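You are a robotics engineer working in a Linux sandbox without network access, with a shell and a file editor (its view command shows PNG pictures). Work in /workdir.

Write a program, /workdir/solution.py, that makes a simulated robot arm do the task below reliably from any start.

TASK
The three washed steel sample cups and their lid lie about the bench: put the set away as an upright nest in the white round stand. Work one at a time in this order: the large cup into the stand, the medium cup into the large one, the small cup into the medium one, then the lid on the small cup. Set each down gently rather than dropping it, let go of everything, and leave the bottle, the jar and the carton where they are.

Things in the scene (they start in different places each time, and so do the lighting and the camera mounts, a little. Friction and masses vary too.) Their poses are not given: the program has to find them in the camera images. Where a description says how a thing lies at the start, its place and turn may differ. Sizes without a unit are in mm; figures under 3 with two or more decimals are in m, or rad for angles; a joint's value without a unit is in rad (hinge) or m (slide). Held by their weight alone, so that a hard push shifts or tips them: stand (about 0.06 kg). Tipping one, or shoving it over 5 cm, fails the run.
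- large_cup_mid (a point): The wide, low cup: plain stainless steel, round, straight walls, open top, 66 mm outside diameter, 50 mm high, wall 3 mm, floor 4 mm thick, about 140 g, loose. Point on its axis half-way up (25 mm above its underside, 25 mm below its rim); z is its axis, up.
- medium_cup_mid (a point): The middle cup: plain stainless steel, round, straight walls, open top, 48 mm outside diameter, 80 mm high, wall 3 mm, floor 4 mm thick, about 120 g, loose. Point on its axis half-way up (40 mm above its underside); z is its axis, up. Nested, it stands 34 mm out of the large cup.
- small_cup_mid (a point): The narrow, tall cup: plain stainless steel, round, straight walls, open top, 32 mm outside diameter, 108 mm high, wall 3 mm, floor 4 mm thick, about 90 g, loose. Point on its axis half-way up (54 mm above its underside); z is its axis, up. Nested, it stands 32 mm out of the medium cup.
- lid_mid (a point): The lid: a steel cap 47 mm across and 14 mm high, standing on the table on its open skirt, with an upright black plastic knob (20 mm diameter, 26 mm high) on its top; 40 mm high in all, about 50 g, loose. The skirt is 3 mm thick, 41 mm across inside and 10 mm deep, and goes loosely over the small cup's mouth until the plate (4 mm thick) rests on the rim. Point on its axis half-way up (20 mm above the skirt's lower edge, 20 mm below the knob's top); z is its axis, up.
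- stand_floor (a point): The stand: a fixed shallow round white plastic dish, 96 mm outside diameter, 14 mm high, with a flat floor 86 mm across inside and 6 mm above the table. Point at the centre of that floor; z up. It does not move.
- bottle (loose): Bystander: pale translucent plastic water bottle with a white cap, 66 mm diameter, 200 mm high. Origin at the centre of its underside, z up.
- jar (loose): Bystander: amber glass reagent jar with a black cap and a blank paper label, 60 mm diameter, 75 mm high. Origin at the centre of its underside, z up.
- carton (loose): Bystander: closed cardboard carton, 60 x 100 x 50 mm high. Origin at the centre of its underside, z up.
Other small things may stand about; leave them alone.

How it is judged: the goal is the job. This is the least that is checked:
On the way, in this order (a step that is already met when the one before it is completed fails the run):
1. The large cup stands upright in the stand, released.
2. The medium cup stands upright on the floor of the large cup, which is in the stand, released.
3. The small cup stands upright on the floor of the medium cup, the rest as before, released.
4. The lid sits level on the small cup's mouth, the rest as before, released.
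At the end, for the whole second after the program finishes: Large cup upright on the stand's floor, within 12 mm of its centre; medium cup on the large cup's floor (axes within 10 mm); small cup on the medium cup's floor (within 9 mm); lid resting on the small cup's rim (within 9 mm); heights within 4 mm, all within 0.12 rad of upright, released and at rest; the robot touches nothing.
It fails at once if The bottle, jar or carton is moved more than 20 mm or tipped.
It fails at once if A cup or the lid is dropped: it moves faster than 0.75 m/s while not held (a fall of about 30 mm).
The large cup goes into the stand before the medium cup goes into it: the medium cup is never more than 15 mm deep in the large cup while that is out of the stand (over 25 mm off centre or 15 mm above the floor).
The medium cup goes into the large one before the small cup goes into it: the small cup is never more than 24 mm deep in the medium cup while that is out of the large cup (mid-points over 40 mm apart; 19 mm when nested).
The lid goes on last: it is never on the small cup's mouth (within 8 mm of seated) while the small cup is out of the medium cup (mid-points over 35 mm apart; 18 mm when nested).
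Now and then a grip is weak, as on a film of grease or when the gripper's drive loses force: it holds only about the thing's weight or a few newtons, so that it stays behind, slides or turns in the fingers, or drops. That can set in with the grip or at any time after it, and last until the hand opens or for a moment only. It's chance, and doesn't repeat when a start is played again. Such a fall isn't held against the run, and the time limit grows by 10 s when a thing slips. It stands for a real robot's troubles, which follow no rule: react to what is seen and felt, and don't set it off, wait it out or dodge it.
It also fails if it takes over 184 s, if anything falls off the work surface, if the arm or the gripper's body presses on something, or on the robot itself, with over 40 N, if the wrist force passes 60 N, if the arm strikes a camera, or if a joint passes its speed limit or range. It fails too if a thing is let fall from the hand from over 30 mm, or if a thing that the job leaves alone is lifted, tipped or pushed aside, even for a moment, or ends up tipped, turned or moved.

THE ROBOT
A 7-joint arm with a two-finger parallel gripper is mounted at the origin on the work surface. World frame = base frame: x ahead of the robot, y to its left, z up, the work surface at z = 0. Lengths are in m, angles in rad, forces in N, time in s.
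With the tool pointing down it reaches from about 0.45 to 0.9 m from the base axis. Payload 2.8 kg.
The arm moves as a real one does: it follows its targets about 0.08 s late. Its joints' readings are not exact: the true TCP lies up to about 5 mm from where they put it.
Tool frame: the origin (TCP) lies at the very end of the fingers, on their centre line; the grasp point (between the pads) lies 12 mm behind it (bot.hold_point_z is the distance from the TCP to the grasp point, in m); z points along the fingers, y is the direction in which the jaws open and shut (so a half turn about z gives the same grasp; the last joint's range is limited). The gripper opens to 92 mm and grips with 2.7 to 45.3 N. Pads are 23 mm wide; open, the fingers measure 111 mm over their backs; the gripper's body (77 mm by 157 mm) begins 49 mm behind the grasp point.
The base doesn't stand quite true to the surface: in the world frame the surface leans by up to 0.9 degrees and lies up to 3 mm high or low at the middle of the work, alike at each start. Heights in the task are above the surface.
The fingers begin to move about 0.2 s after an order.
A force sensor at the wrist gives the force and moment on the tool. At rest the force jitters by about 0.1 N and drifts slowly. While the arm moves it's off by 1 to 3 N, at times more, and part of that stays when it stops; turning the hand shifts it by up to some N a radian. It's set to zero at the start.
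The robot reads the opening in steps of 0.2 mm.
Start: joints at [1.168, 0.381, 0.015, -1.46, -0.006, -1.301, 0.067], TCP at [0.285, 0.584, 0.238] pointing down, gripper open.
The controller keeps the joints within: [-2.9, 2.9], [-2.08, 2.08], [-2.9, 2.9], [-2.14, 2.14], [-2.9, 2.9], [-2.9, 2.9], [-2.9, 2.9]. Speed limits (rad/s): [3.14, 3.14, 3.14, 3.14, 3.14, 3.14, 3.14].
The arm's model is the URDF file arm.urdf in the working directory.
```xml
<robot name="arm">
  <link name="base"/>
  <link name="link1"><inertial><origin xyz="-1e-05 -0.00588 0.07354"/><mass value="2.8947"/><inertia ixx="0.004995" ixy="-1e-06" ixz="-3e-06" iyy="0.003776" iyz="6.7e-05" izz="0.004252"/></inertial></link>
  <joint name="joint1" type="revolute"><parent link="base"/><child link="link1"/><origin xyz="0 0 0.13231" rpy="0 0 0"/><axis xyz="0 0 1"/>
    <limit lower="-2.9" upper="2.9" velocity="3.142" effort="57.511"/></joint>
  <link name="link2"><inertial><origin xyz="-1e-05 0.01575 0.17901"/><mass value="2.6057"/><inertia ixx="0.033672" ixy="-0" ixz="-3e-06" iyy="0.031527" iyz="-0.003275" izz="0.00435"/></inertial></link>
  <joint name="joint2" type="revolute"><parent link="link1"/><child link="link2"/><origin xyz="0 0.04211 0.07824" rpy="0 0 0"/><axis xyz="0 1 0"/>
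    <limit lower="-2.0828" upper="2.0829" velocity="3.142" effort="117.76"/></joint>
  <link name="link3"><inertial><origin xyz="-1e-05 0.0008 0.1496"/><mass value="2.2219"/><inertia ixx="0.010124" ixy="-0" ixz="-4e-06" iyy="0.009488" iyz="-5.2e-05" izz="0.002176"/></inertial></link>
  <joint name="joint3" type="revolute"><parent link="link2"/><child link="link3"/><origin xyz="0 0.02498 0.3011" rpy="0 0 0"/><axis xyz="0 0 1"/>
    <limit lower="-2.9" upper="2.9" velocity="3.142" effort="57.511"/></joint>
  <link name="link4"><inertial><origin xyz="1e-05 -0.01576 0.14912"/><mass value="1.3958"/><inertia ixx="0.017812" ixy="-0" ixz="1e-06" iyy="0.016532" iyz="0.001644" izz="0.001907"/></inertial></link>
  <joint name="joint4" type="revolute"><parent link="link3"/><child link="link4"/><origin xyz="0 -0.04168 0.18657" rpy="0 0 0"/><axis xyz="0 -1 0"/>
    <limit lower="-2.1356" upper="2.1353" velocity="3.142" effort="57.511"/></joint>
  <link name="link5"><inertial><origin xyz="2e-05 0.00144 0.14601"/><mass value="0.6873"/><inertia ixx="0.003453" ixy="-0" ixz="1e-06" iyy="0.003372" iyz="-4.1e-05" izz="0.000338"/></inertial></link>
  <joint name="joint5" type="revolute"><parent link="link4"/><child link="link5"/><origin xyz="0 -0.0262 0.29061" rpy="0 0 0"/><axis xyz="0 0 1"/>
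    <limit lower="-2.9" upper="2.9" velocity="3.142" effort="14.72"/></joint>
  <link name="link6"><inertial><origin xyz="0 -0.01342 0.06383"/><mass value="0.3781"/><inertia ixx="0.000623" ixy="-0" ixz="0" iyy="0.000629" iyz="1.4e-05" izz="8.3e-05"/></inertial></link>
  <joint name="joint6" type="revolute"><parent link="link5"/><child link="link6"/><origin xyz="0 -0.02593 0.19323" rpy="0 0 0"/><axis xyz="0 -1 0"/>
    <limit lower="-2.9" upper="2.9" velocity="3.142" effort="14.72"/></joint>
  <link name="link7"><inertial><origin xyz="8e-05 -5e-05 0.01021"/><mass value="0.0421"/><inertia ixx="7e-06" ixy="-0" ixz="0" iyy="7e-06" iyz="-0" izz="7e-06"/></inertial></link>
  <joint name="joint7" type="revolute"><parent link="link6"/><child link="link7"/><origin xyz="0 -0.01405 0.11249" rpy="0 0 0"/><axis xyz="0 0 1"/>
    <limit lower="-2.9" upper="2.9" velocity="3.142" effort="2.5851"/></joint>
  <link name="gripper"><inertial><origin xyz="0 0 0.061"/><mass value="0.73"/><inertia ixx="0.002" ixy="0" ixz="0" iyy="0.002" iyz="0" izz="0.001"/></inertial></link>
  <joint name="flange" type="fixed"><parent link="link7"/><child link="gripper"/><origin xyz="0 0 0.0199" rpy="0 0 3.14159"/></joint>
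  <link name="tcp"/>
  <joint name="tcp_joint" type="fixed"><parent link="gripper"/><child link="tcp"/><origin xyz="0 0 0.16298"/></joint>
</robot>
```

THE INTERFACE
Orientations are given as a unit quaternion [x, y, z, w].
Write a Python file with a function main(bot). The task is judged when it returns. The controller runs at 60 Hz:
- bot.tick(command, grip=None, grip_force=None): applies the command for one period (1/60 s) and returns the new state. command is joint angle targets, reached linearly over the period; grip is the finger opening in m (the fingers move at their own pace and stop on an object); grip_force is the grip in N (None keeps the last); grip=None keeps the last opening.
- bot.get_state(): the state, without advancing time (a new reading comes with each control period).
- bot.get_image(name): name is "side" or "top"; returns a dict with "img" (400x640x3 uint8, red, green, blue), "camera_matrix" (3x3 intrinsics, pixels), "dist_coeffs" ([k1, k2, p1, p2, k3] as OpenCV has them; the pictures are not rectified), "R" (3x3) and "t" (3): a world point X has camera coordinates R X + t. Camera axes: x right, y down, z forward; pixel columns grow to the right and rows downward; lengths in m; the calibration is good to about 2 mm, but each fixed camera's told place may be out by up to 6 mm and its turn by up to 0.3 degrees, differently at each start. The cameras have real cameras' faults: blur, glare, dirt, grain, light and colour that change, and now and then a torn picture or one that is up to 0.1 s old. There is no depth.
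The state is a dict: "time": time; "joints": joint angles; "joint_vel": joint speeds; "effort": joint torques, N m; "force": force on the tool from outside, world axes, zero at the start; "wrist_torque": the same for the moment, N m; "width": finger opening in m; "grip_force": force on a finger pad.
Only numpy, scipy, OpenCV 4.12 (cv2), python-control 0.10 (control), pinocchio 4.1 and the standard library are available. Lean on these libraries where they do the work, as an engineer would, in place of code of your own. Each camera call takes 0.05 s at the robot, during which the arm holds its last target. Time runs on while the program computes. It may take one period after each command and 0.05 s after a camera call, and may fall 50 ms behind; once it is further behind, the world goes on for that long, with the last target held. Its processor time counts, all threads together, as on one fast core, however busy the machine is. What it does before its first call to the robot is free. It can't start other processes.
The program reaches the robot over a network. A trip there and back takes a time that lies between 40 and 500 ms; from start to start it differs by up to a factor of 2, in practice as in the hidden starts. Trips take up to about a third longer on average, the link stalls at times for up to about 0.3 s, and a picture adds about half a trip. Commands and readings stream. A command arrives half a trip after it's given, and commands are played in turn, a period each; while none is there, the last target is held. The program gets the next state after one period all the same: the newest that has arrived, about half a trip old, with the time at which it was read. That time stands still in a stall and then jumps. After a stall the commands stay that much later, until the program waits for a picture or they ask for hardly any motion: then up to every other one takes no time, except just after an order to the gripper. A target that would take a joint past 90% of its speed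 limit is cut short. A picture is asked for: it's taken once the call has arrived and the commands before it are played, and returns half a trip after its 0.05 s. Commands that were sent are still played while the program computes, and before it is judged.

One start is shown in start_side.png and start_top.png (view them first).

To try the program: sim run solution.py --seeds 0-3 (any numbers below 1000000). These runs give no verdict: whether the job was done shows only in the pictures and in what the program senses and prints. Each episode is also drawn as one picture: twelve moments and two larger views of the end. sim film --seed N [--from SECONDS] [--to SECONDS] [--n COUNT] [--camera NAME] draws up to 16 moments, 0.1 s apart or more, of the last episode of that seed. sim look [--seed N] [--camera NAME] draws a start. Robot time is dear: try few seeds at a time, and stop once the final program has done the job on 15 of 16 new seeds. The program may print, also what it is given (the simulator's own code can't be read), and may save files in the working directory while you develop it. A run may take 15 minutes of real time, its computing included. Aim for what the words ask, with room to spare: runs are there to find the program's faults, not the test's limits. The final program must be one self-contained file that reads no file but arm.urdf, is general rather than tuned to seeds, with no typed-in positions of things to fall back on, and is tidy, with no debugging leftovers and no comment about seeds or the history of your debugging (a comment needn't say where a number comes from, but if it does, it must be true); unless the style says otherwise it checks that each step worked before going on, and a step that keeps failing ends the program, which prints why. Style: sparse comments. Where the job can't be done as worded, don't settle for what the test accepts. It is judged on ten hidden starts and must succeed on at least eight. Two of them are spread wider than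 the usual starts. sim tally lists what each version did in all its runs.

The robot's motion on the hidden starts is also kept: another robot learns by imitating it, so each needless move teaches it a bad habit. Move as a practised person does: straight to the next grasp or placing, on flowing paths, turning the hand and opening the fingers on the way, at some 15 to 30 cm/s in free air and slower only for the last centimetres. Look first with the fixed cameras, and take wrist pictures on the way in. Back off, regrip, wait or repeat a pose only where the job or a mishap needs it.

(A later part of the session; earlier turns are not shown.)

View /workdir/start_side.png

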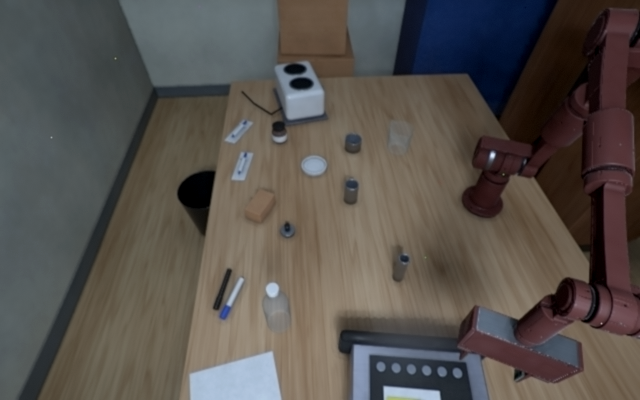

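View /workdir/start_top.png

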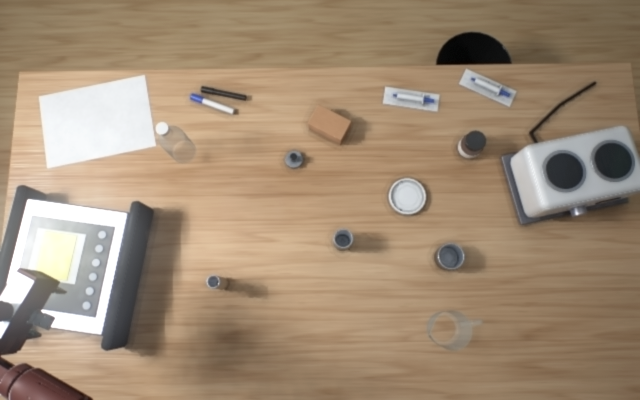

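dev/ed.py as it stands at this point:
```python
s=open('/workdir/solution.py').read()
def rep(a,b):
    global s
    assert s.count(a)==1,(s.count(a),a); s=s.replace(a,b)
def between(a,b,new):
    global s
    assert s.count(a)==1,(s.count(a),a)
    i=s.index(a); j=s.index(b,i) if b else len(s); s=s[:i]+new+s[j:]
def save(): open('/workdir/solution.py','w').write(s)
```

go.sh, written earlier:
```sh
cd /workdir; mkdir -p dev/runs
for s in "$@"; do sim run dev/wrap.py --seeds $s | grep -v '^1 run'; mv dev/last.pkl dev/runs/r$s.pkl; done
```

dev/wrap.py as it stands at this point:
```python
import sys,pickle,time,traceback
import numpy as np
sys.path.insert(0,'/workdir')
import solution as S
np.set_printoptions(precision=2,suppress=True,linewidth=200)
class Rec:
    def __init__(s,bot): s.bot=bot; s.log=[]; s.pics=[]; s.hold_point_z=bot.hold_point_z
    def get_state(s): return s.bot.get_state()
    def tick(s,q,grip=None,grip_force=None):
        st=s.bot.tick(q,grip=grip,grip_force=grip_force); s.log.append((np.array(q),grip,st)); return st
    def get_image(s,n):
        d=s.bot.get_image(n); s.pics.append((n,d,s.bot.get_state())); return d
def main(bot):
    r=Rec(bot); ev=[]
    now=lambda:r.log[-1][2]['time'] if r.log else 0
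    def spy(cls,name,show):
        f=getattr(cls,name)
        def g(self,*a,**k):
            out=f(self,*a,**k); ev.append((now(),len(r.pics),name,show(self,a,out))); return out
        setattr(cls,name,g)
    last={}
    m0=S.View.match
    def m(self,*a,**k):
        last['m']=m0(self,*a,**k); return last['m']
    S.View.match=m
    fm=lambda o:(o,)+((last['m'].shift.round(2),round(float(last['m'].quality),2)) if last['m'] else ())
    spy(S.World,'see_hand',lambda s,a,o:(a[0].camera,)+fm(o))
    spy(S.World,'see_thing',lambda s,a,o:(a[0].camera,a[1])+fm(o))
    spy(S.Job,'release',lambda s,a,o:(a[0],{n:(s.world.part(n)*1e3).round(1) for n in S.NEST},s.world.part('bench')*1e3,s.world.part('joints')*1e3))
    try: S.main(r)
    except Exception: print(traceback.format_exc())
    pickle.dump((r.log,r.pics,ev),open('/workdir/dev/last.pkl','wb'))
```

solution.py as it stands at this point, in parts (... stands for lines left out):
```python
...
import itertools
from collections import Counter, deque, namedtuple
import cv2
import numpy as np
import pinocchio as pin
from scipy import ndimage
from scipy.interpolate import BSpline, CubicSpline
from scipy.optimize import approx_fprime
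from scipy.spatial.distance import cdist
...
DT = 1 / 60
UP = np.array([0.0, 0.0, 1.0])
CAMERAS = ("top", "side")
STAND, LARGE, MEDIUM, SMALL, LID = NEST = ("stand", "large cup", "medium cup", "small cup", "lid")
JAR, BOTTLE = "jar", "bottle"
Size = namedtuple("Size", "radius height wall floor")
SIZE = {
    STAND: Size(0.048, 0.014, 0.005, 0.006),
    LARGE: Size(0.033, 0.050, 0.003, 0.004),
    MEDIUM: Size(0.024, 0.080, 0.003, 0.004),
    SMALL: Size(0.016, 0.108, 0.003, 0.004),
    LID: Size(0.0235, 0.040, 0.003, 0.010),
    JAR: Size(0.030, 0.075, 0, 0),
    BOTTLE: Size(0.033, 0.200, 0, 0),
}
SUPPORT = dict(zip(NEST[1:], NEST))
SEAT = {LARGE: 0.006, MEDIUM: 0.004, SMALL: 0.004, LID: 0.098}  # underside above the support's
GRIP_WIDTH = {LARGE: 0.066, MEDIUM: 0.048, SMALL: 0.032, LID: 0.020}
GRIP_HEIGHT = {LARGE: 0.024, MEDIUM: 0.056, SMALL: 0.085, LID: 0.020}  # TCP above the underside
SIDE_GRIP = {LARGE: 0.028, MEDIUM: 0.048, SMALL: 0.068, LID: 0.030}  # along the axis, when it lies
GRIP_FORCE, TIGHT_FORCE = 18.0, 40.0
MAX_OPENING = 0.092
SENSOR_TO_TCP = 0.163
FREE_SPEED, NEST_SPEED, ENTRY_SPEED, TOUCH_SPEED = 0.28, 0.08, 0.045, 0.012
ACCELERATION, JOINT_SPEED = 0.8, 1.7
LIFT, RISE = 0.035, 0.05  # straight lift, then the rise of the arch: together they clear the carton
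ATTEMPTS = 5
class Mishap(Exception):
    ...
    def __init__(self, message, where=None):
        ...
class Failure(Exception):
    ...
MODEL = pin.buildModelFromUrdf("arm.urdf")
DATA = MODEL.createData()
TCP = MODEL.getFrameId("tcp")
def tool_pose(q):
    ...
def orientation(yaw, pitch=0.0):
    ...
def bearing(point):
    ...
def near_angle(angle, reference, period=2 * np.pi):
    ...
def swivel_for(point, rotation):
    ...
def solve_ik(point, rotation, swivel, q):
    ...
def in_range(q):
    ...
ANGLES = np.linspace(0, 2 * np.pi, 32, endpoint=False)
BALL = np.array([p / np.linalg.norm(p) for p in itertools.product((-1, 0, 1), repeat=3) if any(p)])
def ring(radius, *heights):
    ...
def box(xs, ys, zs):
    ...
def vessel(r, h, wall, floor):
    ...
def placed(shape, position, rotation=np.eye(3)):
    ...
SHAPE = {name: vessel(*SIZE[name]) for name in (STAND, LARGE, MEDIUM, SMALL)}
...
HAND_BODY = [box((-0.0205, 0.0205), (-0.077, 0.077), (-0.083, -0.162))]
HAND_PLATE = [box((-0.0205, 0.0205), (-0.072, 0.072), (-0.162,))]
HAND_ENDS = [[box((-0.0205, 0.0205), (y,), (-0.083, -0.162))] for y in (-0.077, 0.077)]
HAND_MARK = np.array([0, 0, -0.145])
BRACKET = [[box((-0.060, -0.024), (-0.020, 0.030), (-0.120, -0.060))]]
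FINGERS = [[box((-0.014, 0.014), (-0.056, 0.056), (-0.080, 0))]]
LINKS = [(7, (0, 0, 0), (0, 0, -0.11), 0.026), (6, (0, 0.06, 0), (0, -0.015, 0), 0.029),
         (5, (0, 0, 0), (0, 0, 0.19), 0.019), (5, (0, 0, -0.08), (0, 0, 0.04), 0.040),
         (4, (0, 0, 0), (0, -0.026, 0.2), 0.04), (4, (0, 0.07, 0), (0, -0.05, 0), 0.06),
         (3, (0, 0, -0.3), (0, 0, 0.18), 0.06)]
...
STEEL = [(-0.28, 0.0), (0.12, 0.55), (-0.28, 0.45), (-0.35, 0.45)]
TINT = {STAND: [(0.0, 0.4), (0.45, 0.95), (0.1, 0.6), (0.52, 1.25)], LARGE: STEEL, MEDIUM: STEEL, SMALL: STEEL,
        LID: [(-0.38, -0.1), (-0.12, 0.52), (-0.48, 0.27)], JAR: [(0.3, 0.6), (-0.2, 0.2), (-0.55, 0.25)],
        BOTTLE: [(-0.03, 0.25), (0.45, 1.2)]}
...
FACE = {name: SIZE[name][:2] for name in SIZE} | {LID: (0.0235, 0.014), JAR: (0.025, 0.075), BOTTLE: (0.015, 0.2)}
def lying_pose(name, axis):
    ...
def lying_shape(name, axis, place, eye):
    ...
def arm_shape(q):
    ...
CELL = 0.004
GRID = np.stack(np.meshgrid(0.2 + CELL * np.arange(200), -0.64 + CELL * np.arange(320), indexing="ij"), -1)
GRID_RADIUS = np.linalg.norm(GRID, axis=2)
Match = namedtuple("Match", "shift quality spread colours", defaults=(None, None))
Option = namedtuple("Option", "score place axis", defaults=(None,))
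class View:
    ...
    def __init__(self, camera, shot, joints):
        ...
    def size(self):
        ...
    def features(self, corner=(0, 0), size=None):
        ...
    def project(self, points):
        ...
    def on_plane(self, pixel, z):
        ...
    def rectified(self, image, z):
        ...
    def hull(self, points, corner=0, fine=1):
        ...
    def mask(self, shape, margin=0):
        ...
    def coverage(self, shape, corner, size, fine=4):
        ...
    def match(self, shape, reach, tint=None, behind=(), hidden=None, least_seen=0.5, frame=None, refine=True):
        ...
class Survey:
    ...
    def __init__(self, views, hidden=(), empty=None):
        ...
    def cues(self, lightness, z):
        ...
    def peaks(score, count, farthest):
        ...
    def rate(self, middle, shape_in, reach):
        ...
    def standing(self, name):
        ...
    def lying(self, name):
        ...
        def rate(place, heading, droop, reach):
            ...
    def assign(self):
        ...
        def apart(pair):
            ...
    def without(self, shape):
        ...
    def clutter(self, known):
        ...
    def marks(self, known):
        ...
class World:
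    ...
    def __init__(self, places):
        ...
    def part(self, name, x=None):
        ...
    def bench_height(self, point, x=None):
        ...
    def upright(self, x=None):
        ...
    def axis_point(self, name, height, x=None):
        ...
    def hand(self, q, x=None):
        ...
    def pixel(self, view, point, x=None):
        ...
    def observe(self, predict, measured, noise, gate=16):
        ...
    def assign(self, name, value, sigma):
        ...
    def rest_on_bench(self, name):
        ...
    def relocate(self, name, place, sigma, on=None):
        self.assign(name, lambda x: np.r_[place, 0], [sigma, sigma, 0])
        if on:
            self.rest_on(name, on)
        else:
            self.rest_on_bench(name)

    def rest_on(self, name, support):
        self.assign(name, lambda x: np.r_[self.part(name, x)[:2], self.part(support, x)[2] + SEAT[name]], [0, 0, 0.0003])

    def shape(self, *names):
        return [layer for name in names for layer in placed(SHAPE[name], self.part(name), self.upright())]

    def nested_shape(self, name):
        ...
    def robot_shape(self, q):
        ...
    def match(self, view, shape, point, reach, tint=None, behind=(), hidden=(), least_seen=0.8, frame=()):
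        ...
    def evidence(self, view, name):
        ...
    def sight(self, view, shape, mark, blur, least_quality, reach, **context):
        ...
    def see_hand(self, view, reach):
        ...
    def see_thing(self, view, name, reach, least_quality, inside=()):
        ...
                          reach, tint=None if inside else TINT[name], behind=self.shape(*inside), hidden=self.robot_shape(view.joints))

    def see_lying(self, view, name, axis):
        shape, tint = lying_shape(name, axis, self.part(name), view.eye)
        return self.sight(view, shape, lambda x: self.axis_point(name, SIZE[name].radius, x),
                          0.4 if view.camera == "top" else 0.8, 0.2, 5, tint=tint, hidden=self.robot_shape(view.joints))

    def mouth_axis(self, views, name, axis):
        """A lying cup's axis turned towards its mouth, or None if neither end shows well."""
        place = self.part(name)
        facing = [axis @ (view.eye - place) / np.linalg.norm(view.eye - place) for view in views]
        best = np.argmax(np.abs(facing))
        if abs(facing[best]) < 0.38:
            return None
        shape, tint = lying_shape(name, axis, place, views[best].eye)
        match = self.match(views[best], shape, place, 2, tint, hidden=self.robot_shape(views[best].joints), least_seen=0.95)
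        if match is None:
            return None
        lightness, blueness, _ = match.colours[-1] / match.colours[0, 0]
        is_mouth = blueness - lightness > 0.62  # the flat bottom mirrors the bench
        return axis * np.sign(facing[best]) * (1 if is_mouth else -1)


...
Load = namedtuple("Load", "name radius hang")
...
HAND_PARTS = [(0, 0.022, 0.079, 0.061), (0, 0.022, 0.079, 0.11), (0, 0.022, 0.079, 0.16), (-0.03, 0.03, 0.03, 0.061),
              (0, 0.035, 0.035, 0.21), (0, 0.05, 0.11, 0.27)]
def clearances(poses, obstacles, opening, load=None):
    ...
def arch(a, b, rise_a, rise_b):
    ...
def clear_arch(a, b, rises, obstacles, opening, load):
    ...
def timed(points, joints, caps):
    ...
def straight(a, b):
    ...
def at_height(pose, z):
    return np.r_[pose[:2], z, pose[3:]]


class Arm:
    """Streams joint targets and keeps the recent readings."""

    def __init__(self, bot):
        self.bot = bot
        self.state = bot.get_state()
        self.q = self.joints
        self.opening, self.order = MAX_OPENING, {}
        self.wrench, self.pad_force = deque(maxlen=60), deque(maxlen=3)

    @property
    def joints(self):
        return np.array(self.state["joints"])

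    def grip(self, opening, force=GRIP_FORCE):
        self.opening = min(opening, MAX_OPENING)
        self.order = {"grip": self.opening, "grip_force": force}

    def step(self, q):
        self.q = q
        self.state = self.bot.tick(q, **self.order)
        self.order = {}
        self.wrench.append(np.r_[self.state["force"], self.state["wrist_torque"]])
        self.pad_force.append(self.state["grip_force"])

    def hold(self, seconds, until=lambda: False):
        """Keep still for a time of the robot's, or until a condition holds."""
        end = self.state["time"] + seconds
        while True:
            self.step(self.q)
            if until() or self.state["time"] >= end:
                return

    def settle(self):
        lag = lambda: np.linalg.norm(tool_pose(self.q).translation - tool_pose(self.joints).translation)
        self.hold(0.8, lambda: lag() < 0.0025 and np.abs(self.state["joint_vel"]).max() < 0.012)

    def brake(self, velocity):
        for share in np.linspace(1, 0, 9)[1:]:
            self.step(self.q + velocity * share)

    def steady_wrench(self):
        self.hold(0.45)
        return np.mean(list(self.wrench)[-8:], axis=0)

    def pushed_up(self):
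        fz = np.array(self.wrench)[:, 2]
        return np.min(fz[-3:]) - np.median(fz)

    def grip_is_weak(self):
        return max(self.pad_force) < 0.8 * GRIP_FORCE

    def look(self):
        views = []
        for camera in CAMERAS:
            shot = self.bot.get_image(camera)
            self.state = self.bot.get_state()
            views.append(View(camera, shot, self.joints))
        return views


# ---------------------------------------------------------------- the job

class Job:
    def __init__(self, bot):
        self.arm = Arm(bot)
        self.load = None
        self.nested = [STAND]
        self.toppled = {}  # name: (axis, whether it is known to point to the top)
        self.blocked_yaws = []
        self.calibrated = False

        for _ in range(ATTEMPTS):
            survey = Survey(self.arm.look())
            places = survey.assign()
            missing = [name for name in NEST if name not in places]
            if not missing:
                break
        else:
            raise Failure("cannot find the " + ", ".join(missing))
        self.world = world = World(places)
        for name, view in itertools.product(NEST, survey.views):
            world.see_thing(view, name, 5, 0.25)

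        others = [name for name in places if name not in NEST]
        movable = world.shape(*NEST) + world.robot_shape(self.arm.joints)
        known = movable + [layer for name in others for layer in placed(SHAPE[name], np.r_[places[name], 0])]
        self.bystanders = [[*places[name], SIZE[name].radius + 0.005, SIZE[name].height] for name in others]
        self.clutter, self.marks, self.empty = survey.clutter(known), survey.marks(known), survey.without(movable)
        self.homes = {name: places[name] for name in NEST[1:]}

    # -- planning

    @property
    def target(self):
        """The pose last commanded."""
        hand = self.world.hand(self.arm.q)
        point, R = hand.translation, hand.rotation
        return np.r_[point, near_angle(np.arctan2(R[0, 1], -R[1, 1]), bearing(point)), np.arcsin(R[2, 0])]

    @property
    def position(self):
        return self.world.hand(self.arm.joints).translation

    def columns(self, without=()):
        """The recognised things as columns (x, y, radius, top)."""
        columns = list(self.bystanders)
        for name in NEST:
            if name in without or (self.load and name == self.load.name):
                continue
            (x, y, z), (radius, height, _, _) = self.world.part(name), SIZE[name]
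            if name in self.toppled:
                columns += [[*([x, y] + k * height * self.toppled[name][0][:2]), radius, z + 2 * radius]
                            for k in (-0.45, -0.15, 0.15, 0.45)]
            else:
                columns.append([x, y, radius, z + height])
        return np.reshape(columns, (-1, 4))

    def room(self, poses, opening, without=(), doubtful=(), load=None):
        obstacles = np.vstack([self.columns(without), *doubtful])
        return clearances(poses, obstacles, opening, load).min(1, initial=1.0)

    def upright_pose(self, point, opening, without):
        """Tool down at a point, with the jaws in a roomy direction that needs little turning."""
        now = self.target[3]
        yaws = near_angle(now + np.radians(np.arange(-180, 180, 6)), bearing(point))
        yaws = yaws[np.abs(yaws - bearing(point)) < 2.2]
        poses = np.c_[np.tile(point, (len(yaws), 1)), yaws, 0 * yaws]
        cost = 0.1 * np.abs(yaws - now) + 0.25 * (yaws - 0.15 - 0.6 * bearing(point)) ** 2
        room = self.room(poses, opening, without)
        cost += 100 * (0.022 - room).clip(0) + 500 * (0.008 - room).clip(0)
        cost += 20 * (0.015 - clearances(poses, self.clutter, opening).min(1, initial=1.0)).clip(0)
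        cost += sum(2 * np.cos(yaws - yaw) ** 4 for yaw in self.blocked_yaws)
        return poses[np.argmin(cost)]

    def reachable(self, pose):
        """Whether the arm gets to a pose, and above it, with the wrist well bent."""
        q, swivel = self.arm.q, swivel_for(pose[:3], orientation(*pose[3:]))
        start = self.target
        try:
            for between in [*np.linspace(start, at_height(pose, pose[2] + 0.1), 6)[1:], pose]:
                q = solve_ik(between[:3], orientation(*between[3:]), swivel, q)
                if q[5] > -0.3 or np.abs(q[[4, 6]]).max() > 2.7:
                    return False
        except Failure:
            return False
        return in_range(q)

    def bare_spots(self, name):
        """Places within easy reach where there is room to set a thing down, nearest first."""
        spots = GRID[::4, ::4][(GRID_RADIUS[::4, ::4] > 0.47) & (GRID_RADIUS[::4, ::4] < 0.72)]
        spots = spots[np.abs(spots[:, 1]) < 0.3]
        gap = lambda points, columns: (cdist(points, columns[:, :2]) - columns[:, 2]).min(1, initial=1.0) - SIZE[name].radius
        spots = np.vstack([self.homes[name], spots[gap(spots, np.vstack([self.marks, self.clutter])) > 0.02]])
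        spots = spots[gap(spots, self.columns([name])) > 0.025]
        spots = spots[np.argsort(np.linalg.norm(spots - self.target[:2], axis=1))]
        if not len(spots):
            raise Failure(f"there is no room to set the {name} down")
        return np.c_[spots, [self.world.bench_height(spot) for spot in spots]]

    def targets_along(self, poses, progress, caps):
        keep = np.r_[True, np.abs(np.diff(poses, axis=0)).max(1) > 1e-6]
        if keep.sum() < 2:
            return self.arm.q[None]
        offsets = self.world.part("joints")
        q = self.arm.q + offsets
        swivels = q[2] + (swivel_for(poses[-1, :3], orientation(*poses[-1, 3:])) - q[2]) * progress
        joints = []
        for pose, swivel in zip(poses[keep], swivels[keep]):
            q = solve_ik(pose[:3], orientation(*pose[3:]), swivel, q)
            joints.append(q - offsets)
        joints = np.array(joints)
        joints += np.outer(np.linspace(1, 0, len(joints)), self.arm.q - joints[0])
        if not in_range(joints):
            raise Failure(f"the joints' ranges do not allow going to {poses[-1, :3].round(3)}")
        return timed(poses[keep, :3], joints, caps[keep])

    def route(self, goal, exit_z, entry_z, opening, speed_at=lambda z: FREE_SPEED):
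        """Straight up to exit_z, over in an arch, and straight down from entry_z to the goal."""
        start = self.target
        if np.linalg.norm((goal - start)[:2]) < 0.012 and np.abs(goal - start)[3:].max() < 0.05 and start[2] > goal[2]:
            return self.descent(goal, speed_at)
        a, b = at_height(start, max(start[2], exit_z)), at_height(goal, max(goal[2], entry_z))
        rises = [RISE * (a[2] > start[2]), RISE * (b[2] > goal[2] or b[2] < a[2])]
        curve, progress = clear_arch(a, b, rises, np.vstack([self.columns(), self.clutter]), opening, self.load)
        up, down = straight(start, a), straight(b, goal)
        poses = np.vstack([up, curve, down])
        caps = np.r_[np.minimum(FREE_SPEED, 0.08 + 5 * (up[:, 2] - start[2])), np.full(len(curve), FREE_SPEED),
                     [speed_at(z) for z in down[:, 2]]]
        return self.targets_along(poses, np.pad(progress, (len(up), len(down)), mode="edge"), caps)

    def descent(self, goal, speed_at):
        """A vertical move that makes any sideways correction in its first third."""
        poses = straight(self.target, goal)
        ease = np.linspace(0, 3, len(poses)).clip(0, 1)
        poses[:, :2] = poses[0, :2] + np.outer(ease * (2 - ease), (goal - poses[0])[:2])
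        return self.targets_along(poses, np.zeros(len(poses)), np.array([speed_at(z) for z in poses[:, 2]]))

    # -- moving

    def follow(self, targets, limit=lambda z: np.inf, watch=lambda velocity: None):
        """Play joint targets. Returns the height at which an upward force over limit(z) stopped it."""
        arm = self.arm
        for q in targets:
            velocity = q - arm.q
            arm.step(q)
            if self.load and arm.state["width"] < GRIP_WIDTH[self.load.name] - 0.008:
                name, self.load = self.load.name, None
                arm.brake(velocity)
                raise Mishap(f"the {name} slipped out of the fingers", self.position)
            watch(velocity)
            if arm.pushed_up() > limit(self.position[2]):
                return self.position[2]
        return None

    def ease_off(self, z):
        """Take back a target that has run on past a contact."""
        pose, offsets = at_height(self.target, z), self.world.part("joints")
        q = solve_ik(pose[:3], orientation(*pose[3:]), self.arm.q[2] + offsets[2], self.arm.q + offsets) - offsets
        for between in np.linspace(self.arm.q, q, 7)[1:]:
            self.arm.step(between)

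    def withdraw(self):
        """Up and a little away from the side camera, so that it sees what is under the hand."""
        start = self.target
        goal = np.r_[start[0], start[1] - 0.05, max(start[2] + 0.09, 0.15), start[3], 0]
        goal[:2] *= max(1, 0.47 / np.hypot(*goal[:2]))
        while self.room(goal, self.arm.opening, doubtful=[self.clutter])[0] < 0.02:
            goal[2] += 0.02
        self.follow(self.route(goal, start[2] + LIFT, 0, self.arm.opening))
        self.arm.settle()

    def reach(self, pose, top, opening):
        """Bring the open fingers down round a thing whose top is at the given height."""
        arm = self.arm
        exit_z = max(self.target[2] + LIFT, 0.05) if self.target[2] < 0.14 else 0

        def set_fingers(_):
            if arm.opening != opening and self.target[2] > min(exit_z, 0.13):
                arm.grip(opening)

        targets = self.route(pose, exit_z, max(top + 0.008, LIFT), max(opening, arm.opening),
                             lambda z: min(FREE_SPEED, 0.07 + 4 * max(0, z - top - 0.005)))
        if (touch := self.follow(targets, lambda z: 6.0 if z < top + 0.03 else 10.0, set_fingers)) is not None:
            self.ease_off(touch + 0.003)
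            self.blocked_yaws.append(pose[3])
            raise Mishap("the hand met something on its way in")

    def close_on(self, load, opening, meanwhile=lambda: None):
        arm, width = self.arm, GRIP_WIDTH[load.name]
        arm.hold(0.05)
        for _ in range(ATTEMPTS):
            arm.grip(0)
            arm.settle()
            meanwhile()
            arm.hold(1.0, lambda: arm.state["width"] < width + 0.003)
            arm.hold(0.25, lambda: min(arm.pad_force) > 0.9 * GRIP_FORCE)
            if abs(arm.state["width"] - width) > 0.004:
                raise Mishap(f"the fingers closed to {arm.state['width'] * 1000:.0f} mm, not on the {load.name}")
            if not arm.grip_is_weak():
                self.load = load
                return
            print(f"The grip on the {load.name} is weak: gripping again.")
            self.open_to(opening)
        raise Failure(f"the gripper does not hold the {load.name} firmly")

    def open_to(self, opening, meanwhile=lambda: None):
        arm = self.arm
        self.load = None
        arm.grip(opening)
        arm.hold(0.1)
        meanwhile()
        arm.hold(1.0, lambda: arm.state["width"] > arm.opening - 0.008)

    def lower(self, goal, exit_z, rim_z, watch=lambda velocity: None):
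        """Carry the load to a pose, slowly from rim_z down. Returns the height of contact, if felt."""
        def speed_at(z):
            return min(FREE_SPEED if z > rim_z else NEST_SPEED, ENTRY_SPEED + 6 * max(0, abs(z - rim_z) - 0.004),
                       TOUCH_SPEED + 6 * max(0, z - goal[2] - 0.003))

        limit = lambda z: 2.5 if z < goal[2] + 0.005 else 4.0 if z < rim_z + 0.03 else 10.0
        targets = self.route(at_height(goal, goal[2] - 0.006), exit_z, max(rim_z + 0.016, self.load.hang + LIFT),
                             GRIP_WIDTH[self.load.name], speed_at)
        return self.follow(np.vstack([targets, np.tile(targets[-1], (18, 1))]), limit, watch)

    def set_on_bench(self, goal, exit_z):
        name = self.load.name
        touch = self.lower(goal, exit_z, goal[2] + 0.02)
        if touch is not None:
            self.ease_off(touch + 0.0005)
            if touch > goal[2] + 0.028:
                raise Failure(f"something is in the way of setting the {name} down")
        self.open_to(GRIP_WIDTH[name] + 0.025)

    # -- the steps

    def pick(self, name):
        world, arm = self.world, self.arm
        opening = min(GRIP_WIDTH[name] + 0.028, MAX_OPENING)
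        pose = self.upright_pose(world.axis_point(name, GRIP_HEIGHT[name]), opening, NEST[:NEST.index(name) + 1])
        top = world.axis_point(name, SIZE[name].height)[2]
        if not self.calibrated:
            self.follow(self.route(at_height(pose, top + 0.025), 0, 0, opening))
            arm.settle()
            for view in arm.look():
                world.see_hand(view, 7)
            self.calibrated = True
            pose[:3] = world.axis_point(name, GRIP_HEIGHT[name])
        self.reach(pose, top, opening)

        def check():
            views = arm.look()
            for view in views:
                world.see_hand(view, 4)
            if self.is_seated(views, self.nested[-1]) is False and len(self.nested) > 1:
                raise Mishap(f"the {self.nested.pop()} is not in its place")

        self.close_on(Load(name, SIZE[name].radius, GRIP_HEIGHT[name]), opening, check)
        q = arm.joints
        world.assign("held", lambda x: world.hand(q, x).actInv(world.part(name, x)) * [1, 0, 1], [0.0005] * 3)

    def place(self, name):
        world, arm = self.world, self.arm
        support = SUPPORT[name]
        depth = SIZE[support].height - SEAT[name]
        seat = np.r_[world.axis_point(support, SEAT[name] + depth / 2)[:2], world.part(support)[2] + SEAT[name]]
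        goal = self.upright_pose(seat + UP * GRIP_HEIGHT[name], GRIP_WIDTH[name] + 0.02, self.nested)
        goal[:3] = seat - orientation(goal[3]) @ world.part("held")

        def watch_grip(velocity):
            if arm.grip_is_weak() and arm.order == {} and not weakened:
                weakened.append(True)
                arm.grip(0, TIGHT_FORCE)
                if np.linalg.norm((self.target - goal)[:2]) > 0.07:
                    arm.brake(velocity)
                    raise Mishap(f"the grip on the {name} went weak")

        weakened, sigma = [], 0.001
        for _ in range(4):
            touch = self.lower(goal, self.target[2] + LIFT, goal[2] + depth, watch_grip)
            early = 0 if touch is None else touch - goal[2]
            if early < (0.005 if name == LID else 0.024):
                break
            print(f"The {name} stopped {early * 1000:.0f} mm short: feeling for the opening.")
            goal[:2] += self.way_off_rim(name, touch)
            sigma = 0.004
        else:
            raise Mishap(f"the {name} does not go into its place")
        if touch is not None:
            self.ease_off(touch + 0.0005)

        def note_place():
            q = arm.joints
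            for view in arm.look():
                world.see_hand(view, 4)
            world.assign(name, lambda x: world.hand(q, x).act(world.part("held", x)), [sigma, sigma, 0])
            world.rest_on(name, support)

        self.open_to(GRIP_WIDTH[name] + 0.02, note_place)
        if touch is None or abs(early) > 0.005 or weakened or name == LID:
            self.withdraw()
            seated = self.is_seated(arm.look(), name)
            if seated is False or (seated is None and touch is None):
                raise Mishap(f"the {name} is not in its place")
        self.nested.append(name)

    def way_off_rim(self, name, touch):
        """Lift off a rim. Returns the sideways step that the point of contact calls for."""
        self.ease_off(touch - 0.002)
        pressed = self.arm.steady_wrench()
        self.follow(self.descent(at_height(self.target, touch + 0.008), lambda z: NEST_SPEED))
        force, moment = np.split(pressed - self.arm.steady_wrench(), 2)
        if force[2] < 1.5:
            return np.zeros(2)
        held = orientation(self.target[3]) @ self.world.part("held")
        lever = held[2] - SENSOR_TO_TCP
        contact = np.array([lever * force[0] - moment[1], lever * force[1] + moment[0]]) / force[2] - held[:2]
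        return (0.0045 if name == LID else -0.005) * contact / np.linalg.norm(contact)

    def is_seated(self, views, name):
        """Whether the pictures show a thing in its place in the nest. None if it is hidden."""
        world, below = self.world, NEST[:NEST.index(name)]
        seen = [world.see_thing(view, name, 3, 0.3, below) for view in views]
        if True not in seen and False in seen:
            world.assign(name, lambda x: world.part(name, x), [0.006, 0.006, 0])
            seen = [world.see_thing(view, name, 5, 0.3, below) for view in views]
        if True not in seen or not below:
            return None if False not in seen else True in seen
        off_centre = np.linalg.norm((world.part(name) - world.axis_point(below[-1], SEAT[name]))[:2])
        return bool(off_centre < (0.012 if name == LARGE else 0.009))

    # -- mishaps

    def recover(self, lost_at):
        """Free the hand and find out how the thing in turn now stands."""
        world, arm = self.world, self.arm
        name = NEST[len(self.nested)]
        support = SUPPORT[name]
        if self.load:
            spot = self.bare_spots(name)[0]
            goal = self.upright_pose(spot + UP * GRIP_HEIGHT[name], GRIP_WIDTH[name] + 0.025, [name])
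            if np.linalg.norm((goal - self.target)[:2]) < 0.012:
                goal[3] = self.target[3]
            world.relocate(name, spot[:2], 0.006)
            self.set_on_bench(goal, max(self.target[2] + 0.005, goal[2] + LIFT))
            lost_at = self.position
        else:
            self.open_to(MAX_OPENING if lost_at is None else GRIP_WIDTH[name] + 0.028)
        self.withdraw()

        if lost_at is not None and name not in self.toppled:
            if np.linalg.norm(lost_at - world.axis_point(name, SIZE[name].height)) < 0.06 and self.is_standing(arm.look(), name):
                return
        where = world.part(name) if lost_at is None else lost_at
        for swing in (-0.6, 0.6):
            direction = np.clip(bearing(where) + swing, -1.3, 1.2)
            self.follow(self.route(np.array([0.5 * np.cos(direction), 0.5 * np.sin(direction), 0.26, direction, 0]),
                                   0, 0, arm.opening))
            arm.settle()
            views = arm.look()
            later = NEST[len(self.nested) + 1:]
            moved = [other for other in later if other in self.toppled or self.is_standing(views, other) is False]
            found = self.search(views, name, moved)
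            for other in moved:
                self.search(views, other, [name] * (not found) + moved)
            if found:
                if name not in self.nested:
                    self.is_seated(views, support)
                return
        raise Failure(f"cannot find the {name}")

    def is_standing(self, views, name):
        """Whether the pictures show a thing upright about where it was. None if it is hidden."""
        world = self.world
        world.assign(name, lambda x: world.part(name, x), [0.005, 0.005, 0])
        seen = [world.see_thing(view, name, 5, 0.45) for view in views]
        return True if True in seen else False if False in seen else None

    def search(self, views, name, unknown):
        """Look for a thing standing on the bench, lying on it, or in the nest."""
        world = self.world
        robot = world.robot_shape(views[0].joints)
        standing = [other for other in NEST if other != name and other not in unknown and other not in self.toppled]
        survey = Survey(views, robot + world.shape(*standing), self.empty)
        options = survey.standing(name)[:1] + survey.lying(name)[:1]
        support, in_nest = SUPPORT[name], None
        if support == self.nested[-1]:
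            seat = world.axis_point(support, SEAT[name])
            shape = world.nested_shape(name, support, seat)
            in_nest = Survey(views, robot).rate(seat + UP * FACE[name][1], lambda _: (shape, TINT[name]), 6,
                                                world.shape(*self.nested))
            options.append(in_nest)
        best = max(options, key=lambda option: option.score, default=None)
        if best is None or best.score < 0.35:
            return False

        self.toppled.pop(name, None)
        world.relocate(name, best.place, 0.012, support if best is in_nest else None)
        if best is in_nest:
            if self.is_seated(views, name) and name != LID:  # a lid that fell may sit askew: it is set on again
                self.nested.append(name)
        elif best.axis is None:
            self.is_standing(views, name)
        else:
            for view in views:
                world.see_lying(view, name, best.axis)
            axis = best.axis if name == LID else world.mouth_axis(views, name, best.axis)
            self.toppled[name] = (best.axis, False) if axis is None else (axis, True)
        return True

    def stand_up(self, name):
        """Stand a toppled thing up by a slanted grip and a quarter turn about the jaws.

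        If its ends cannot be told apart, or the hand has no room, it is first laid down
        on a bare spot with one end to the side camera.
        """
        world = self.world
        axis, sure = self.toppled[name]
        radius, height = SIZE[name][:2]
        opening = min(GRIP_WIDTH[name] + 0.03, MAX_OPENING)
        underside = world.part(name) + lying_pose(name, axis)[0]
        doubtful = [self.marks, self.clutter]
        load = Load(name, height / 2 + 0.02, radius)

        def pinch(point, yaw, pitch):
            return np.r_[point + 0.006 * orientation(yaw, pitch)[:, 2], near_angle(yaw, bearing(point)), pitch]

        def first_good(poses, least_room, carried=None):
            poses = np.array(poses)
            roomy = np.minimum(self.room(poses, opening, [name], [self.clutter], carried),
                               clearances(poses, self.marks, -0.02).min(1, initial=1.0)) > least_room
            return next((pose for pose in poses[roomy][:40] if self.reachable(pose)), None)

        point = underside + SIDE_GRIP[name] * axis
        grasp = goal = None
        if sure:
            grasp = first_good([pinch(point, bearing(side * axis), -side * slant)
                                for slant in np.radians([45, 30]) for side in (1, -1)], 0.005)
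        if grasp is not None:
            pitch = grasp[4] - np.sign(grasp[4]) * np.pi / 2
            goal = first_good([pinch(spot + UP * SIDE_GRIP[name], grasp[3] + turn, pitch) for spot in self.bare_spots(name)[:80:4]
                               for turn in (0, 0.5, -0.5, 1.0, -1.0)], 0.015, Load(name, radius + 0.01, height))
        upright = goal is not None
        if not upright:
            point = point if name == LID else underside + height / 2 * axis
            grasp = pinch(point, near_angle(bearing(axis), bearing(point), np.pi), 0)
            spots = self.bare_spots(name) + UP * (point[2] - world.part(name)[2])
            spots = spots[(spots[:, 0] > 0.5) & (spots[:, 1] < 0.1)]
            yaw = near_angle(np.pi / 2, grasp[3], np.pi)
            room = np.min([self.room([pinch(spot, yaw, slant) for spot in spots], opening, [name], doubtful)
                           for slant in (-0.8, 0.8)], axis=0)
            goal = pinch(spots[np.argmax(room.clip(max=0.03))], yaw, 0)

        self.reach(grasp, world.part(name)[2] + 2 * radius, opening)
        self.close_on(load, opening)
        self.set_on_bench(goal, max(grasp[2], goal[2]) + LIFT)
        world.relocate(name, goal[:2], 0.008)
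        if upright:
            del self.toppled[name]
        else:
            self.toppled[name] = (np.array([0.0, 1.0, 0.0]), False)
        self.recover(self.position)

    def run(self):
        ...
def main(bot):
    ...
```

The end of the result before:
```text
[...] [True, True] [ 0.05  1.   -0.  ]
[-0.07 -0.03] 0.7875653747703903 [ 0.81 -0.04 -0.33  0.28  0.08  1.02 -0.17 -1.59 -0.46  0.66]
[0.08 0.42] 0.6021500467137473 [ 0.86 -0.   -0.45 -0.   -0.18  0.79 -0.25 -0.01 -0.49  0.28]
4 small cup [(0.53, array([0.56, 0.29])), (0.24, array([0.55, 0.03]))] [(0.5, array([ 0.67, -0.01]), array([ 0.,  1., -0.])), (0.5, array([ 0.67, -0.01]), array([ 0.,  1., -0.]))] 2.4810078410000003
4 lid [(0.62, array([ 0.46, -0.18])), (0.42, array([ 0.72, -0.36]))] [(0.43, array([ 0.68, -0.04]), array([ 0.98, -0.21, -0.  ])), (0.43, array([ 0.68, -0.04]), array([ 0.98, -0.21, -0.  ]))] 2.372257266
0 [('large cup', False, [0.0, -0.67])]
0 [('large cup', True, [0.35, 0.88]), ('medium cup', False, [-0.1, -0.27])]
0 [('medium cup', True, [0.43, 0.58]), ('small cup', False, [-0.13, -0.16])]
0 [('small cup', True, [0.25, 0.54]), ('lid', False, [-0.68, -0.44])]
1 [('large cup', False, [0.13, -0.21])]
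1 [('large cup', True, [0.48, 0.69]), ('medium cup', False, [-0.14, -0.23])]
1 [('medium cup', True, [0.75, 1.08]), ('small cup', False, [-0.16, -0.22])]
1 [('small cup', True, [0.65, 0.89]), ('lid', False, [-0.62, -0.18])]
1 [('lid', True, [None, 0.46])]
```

```bash
cd /workdir; python - <<'E'
import sys; sys.path.insert(0,'dev')
from ed import *
between("    def is_seated(","    # -- mishaps",'''    def is_in_nest(self, views, name):
        """Whether the pictures show a thing at the top of the nest. None if it is hidden."""
        world, below = self.world, NEST[:NEST.index(name)]
        seen = [world.see_thing(view, name, 3, 0.3, below) for view in views]
        if True not in seen and False in seen:
            world.loosen(name)
            seen = [world.see_thing(view, name, 5, 0.3, below) for view in views]
        if name == STAND:
            return True
        evidence = [e for view in views if (e := world.evidence(view, name)) is not None]
        return bool(np.mean(evidence) > 0.05) if evidence else None

    def is_centred(self, name):
        offset = self.world.part(name) - self.world.axis_point(SUPPORT[name], SEAT[name])
        return np.linalg.norm(offset[:2]) < (0.0115 if name == LARGE else 0.009)

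    def confirm(self, views):
        """Check the thing last put into the nest."""
        name = self.nested[-1]
        if self.is_in_nest(views, name) is False or (name != STAND and not self.is_centred(name)):
            raise Mishap(f"the {self.nested.pop()} is not in its place")

''')
rep('''            if self.is_seated(views, self.nested[-1]) is False and len(self.nested) > 1:
                raise Mishap(f"the {self.nested.pop()} is not in its place")
''','''            self.confirm(views)
''')
between("        if touch is None or abs(early) > 0.005 or weakened","    def way_off_rim",'''        self.nested.append(name)
        if touch is None or abs(early) > 0.005 or weakened or name == LID:
            self.withdraw()
            self.confirm(arm.look())

''')
rep("        support = SUPPORT[name]\n        if self.load:","        if self.load:")
rep('''                if name not in self.nested:
                    self.is_seated(views, support)
''','''                if np.linalg.norm((world.part(name) - world.part(STAND))[:2]) > 0.05:
                    self.is_in_nest(views, self.nested[-1])
''')
rep("        world.assign(name, lambda x: world.part(name, x), [0.005, 0.005, 0])\n","        world.loosen(name)\n")
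rep("    def rest_on(self",'''    def loosen(self, name):
        self.assign(name, lambda x: self.part(name, x), [0.005, 0.005, 0])

    def rest_on(self''')
between("        robot = world.robot_shape(views[0].joints)","    def stand_up",'''        standing = [other for other in NEST if other != name and other not in unknown and other not in self.toppled]
        survey = Survey(views, world.robot_shape(views[0].joints) + world.shape(*standing), self.empty)
        options = survey.standing(name)[:1]
        if not options or options[0].score < 0.66:
            options += survey.lying(name)[:1]
        best = max(options, key=lambda option: option.score, default=Option(0, None))
        if best.score > 0.42:
            self.toppled.pop(name, None)
            world.relocate(name, best.place, 0.012)
            if best.axis is None:
                self.is_standing(views, name)
            else:
                for view in views:
                    world.see_lying(view, name, best.axis)
                axis = best.axis if name == LID else world.mouth_axis(views, name, best.axis)
                self.toppled[name] = (best.axis, False) if axis is None else (axis, True)
            return True

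        if SUPPORT[name] != self.nested[-1]:
            return False
        world.relocate(name, world.axis_point(SUPPORT[name], SEAT[name])[:2], 0.006, SUPPORT[name])
        if not self.is_in_nest(views, name):
            return False
        self.toppled.pop(name, None)
        if self.is_centred(name) and name != LID:  # a lid that fell may sit askew, so it is set on again
            self.nested.append(name)
        return True

''')
rep('''        where = world.part(name) if''','''        where = world.part(name).copy() if''')
save()
E
cat > dev/wrap.py <<'E'
import sys,pickle,time,traceback,os,json
import numpy as np
sys.path.insert(0,'/workdir')
import solution as S
np.set_printoptions(precision=2,suppress=True,linewidth=200)
class Rec:
    def __init__(s,bot): s.bot=bot; s.log=[]; s.pics=[]; s.hold_point_z=bot.hold_point_z; s.hook=None
    def get_state(s): return s.bot.get_state()
    def tick(s,q,grip=None,grip_force=None):
        if s.hook: grip,grip_force=s.hook(grip,grip_force)
        st=s.bot.tick(q,grip=grip,grip_force=grip_force); s.log.append((np.array(q),grip,st)); return st
    def get_image(s,n):
        d=s.bot.get_image(n); s.pics.append((n,d,s.bot.get_state())); return d
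def main(bot):
    r=Rec(bot); ev=[]
    faults=json.load(open('/workdir/dev/fault.json')) if os.path.exists('/workdir/dev/fault.json') else []
    now=lambda:r.log[-1][2]['time'] if r.log else 0
    def spy(cls,name,show,loud=False):
        f=getattr(cls,name)
        def g(self,*a,**k):
            out=f(self,*a,**k); ev.append((now(),len(r.pics),name,show(self,a,out)))
            if loud: print('  .',*ev[-1])
            return out
        setattr(cls,name,g)
    last={}
    m0=S.View.match
    def m(self,*a,**k):
        last['m']=m0(self,*a,**k); return last['m']
    S.View.match=m
    fm=lambda o:(o,)+((last['m'].shift.round(2),round(float(last['m'].quality),2)) if last['m'] else ())
    spy(S.World,'see_hand',lambda s,a,o:(a[0].camera,)+fm(o))
    spy(S.World,'see_thing',lambda s,a,o:(a[0].camera,a[1])+fm(o))
    spy(S.World,'evidence',lambda s,a,o:(a[0].camera,a[1],o))
    spy(S.World,'mouth_axis',lambda s,a,o:(a[1],a[2],o,last['m'].colours is not None and (last['m'].colours[-1]/last['m'].colours[0,0])),True)
    spy(S.Survey,'standing',lambda s,a,o:(a[0],[(round(float(x.score),2),x.place) for x in o[:2]]))
    spy(S.Survey,'lying',lambda s,a,o:(a[0],[(round(float(x.score),2),x.place,x.axis) for x in o[:2]]))
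    spy(S.Job,'search',lambda s,a,o:(a[1],o,s.world.part(a[1])*1e3,s.toppled.get(a[1])),True)
    spy(S.Job,'way_off_rim',lambda s,a,o:(a[0],o*1e3),True)
    spy(S.Job,'lower',lambda s,a,o:(s.load.name,o and round(float(o-a[0][2])*1e3,1),s.world.part('held')*1e3))
    spy(S.Job,'is_centred',lambda s,a,o:(a[0],(s.world.part(a[0])-s.world.axis_point(S.SUPPORT[a[0]],S.SEAT[a[0]]))[:2]*1e3))
    place0=S.Job.place
    def place(job,name):
        f=next((f for f in faults if f[1]==name),None)
        if f:
            faults.remove(f); print('  . inject',f)
            if f[0]=='offset':
                job.world.x[job.world.at['held']][:2]+=np.array(f[2])/1e3
            else:
                st={'n':0}
                def hook(g,gf):
                    if st['n']==0:
                        d=np.linalg.norm((job.target-np.r_[job.world.part(S.STAND),0,0])[:2]); st.setdefault('d0',d)
                        if (d<st['d0']*(1-f[2]) if f[2]<1 else d<f[2]/1e3): st['n']=1; return ((S.GRIP_WIDTH[name]+.008,18) if f[0]=='drop' else (0,2.7))
                        return g,gf
                    st['n']+=1
                    if f[0]=='drop' and st['n']==12: r.hook=None; return 0,18
                    if g: r.hook=None; return g,gf
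                    return None,None
                r.hook=hook
        return place0(job,name)
    S.Job.place=place
    try: S.main(r)
    except Exception: print(traceback.format_exc())
    print('touch',[e[3][1] for e in ev if e[2]=='lower'],'off',[e[3][1].round(1).tolist() for e in ev if e[2]=='is_centred'],'ev',[e[3][2] and round(float(e[3][2]),2) for e in ev if e[2]=='evidence'])
    pickle.dump((r.log,r.pics,ev),open('/workdir/dev/last.pkl','wb'))
E
echo '[["drop","medium cup",0.3],["drop","small cup",0.3],["offset","lid",[5,5]]]' > dev/fault.json; bash dev/go.sh 23
```

```text
seed 23: ran (53.72 s, 0.78 s of it while the program computed)
  peaks (forces smoothed over 0.04 s; joint_speed as a share of its limit): {'wrist_N': 15.08, 'joint_speed': 0.31}
  printed:
      . inject ['drop', 'medium cup', 0.3]
    Mishap: the medium cup slipped out of the fingers.
      . 18.3417 12 search ('medium cup', True, array([ 533.7 , -151.48,    1.51]), None)
      . inject ['drop', 'small cup', 0.3]
    Mishap: the grip on the small cup went weak.
    Mishap: the small cup slipped out of the fingers.
      . 34.275 20 search ('small cup', True, array([567.53, -45.26,   1.66]), None)
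      . inject ['offset', 'lid', [5, 5]]
    The lid stopped 7 mm short: feeling for the opening.
      . 48.6583 26 way_off_rim ('lid', array([ 2.13, -3.96]))
    The set is put away.
    touch [3.2, 1.8, -1.9, 7.2, -2.5] off [[-1.4, 0.5], [-0.8, -0.0], [-0.0, -1.4], [-0.3, -1.8], [-0.3, 0.4], [-2.1, -1.5]] ev [0.46, 1.13, 0.45, 1.17, 0.41, 1.03, 0.5, 1.12, 0.53, 0.96, 0.54, None, 0.55, 0.56, 0.21, -0.06]
seed 23 drawn, picture: /workdir/pics/film_21_23.png
```

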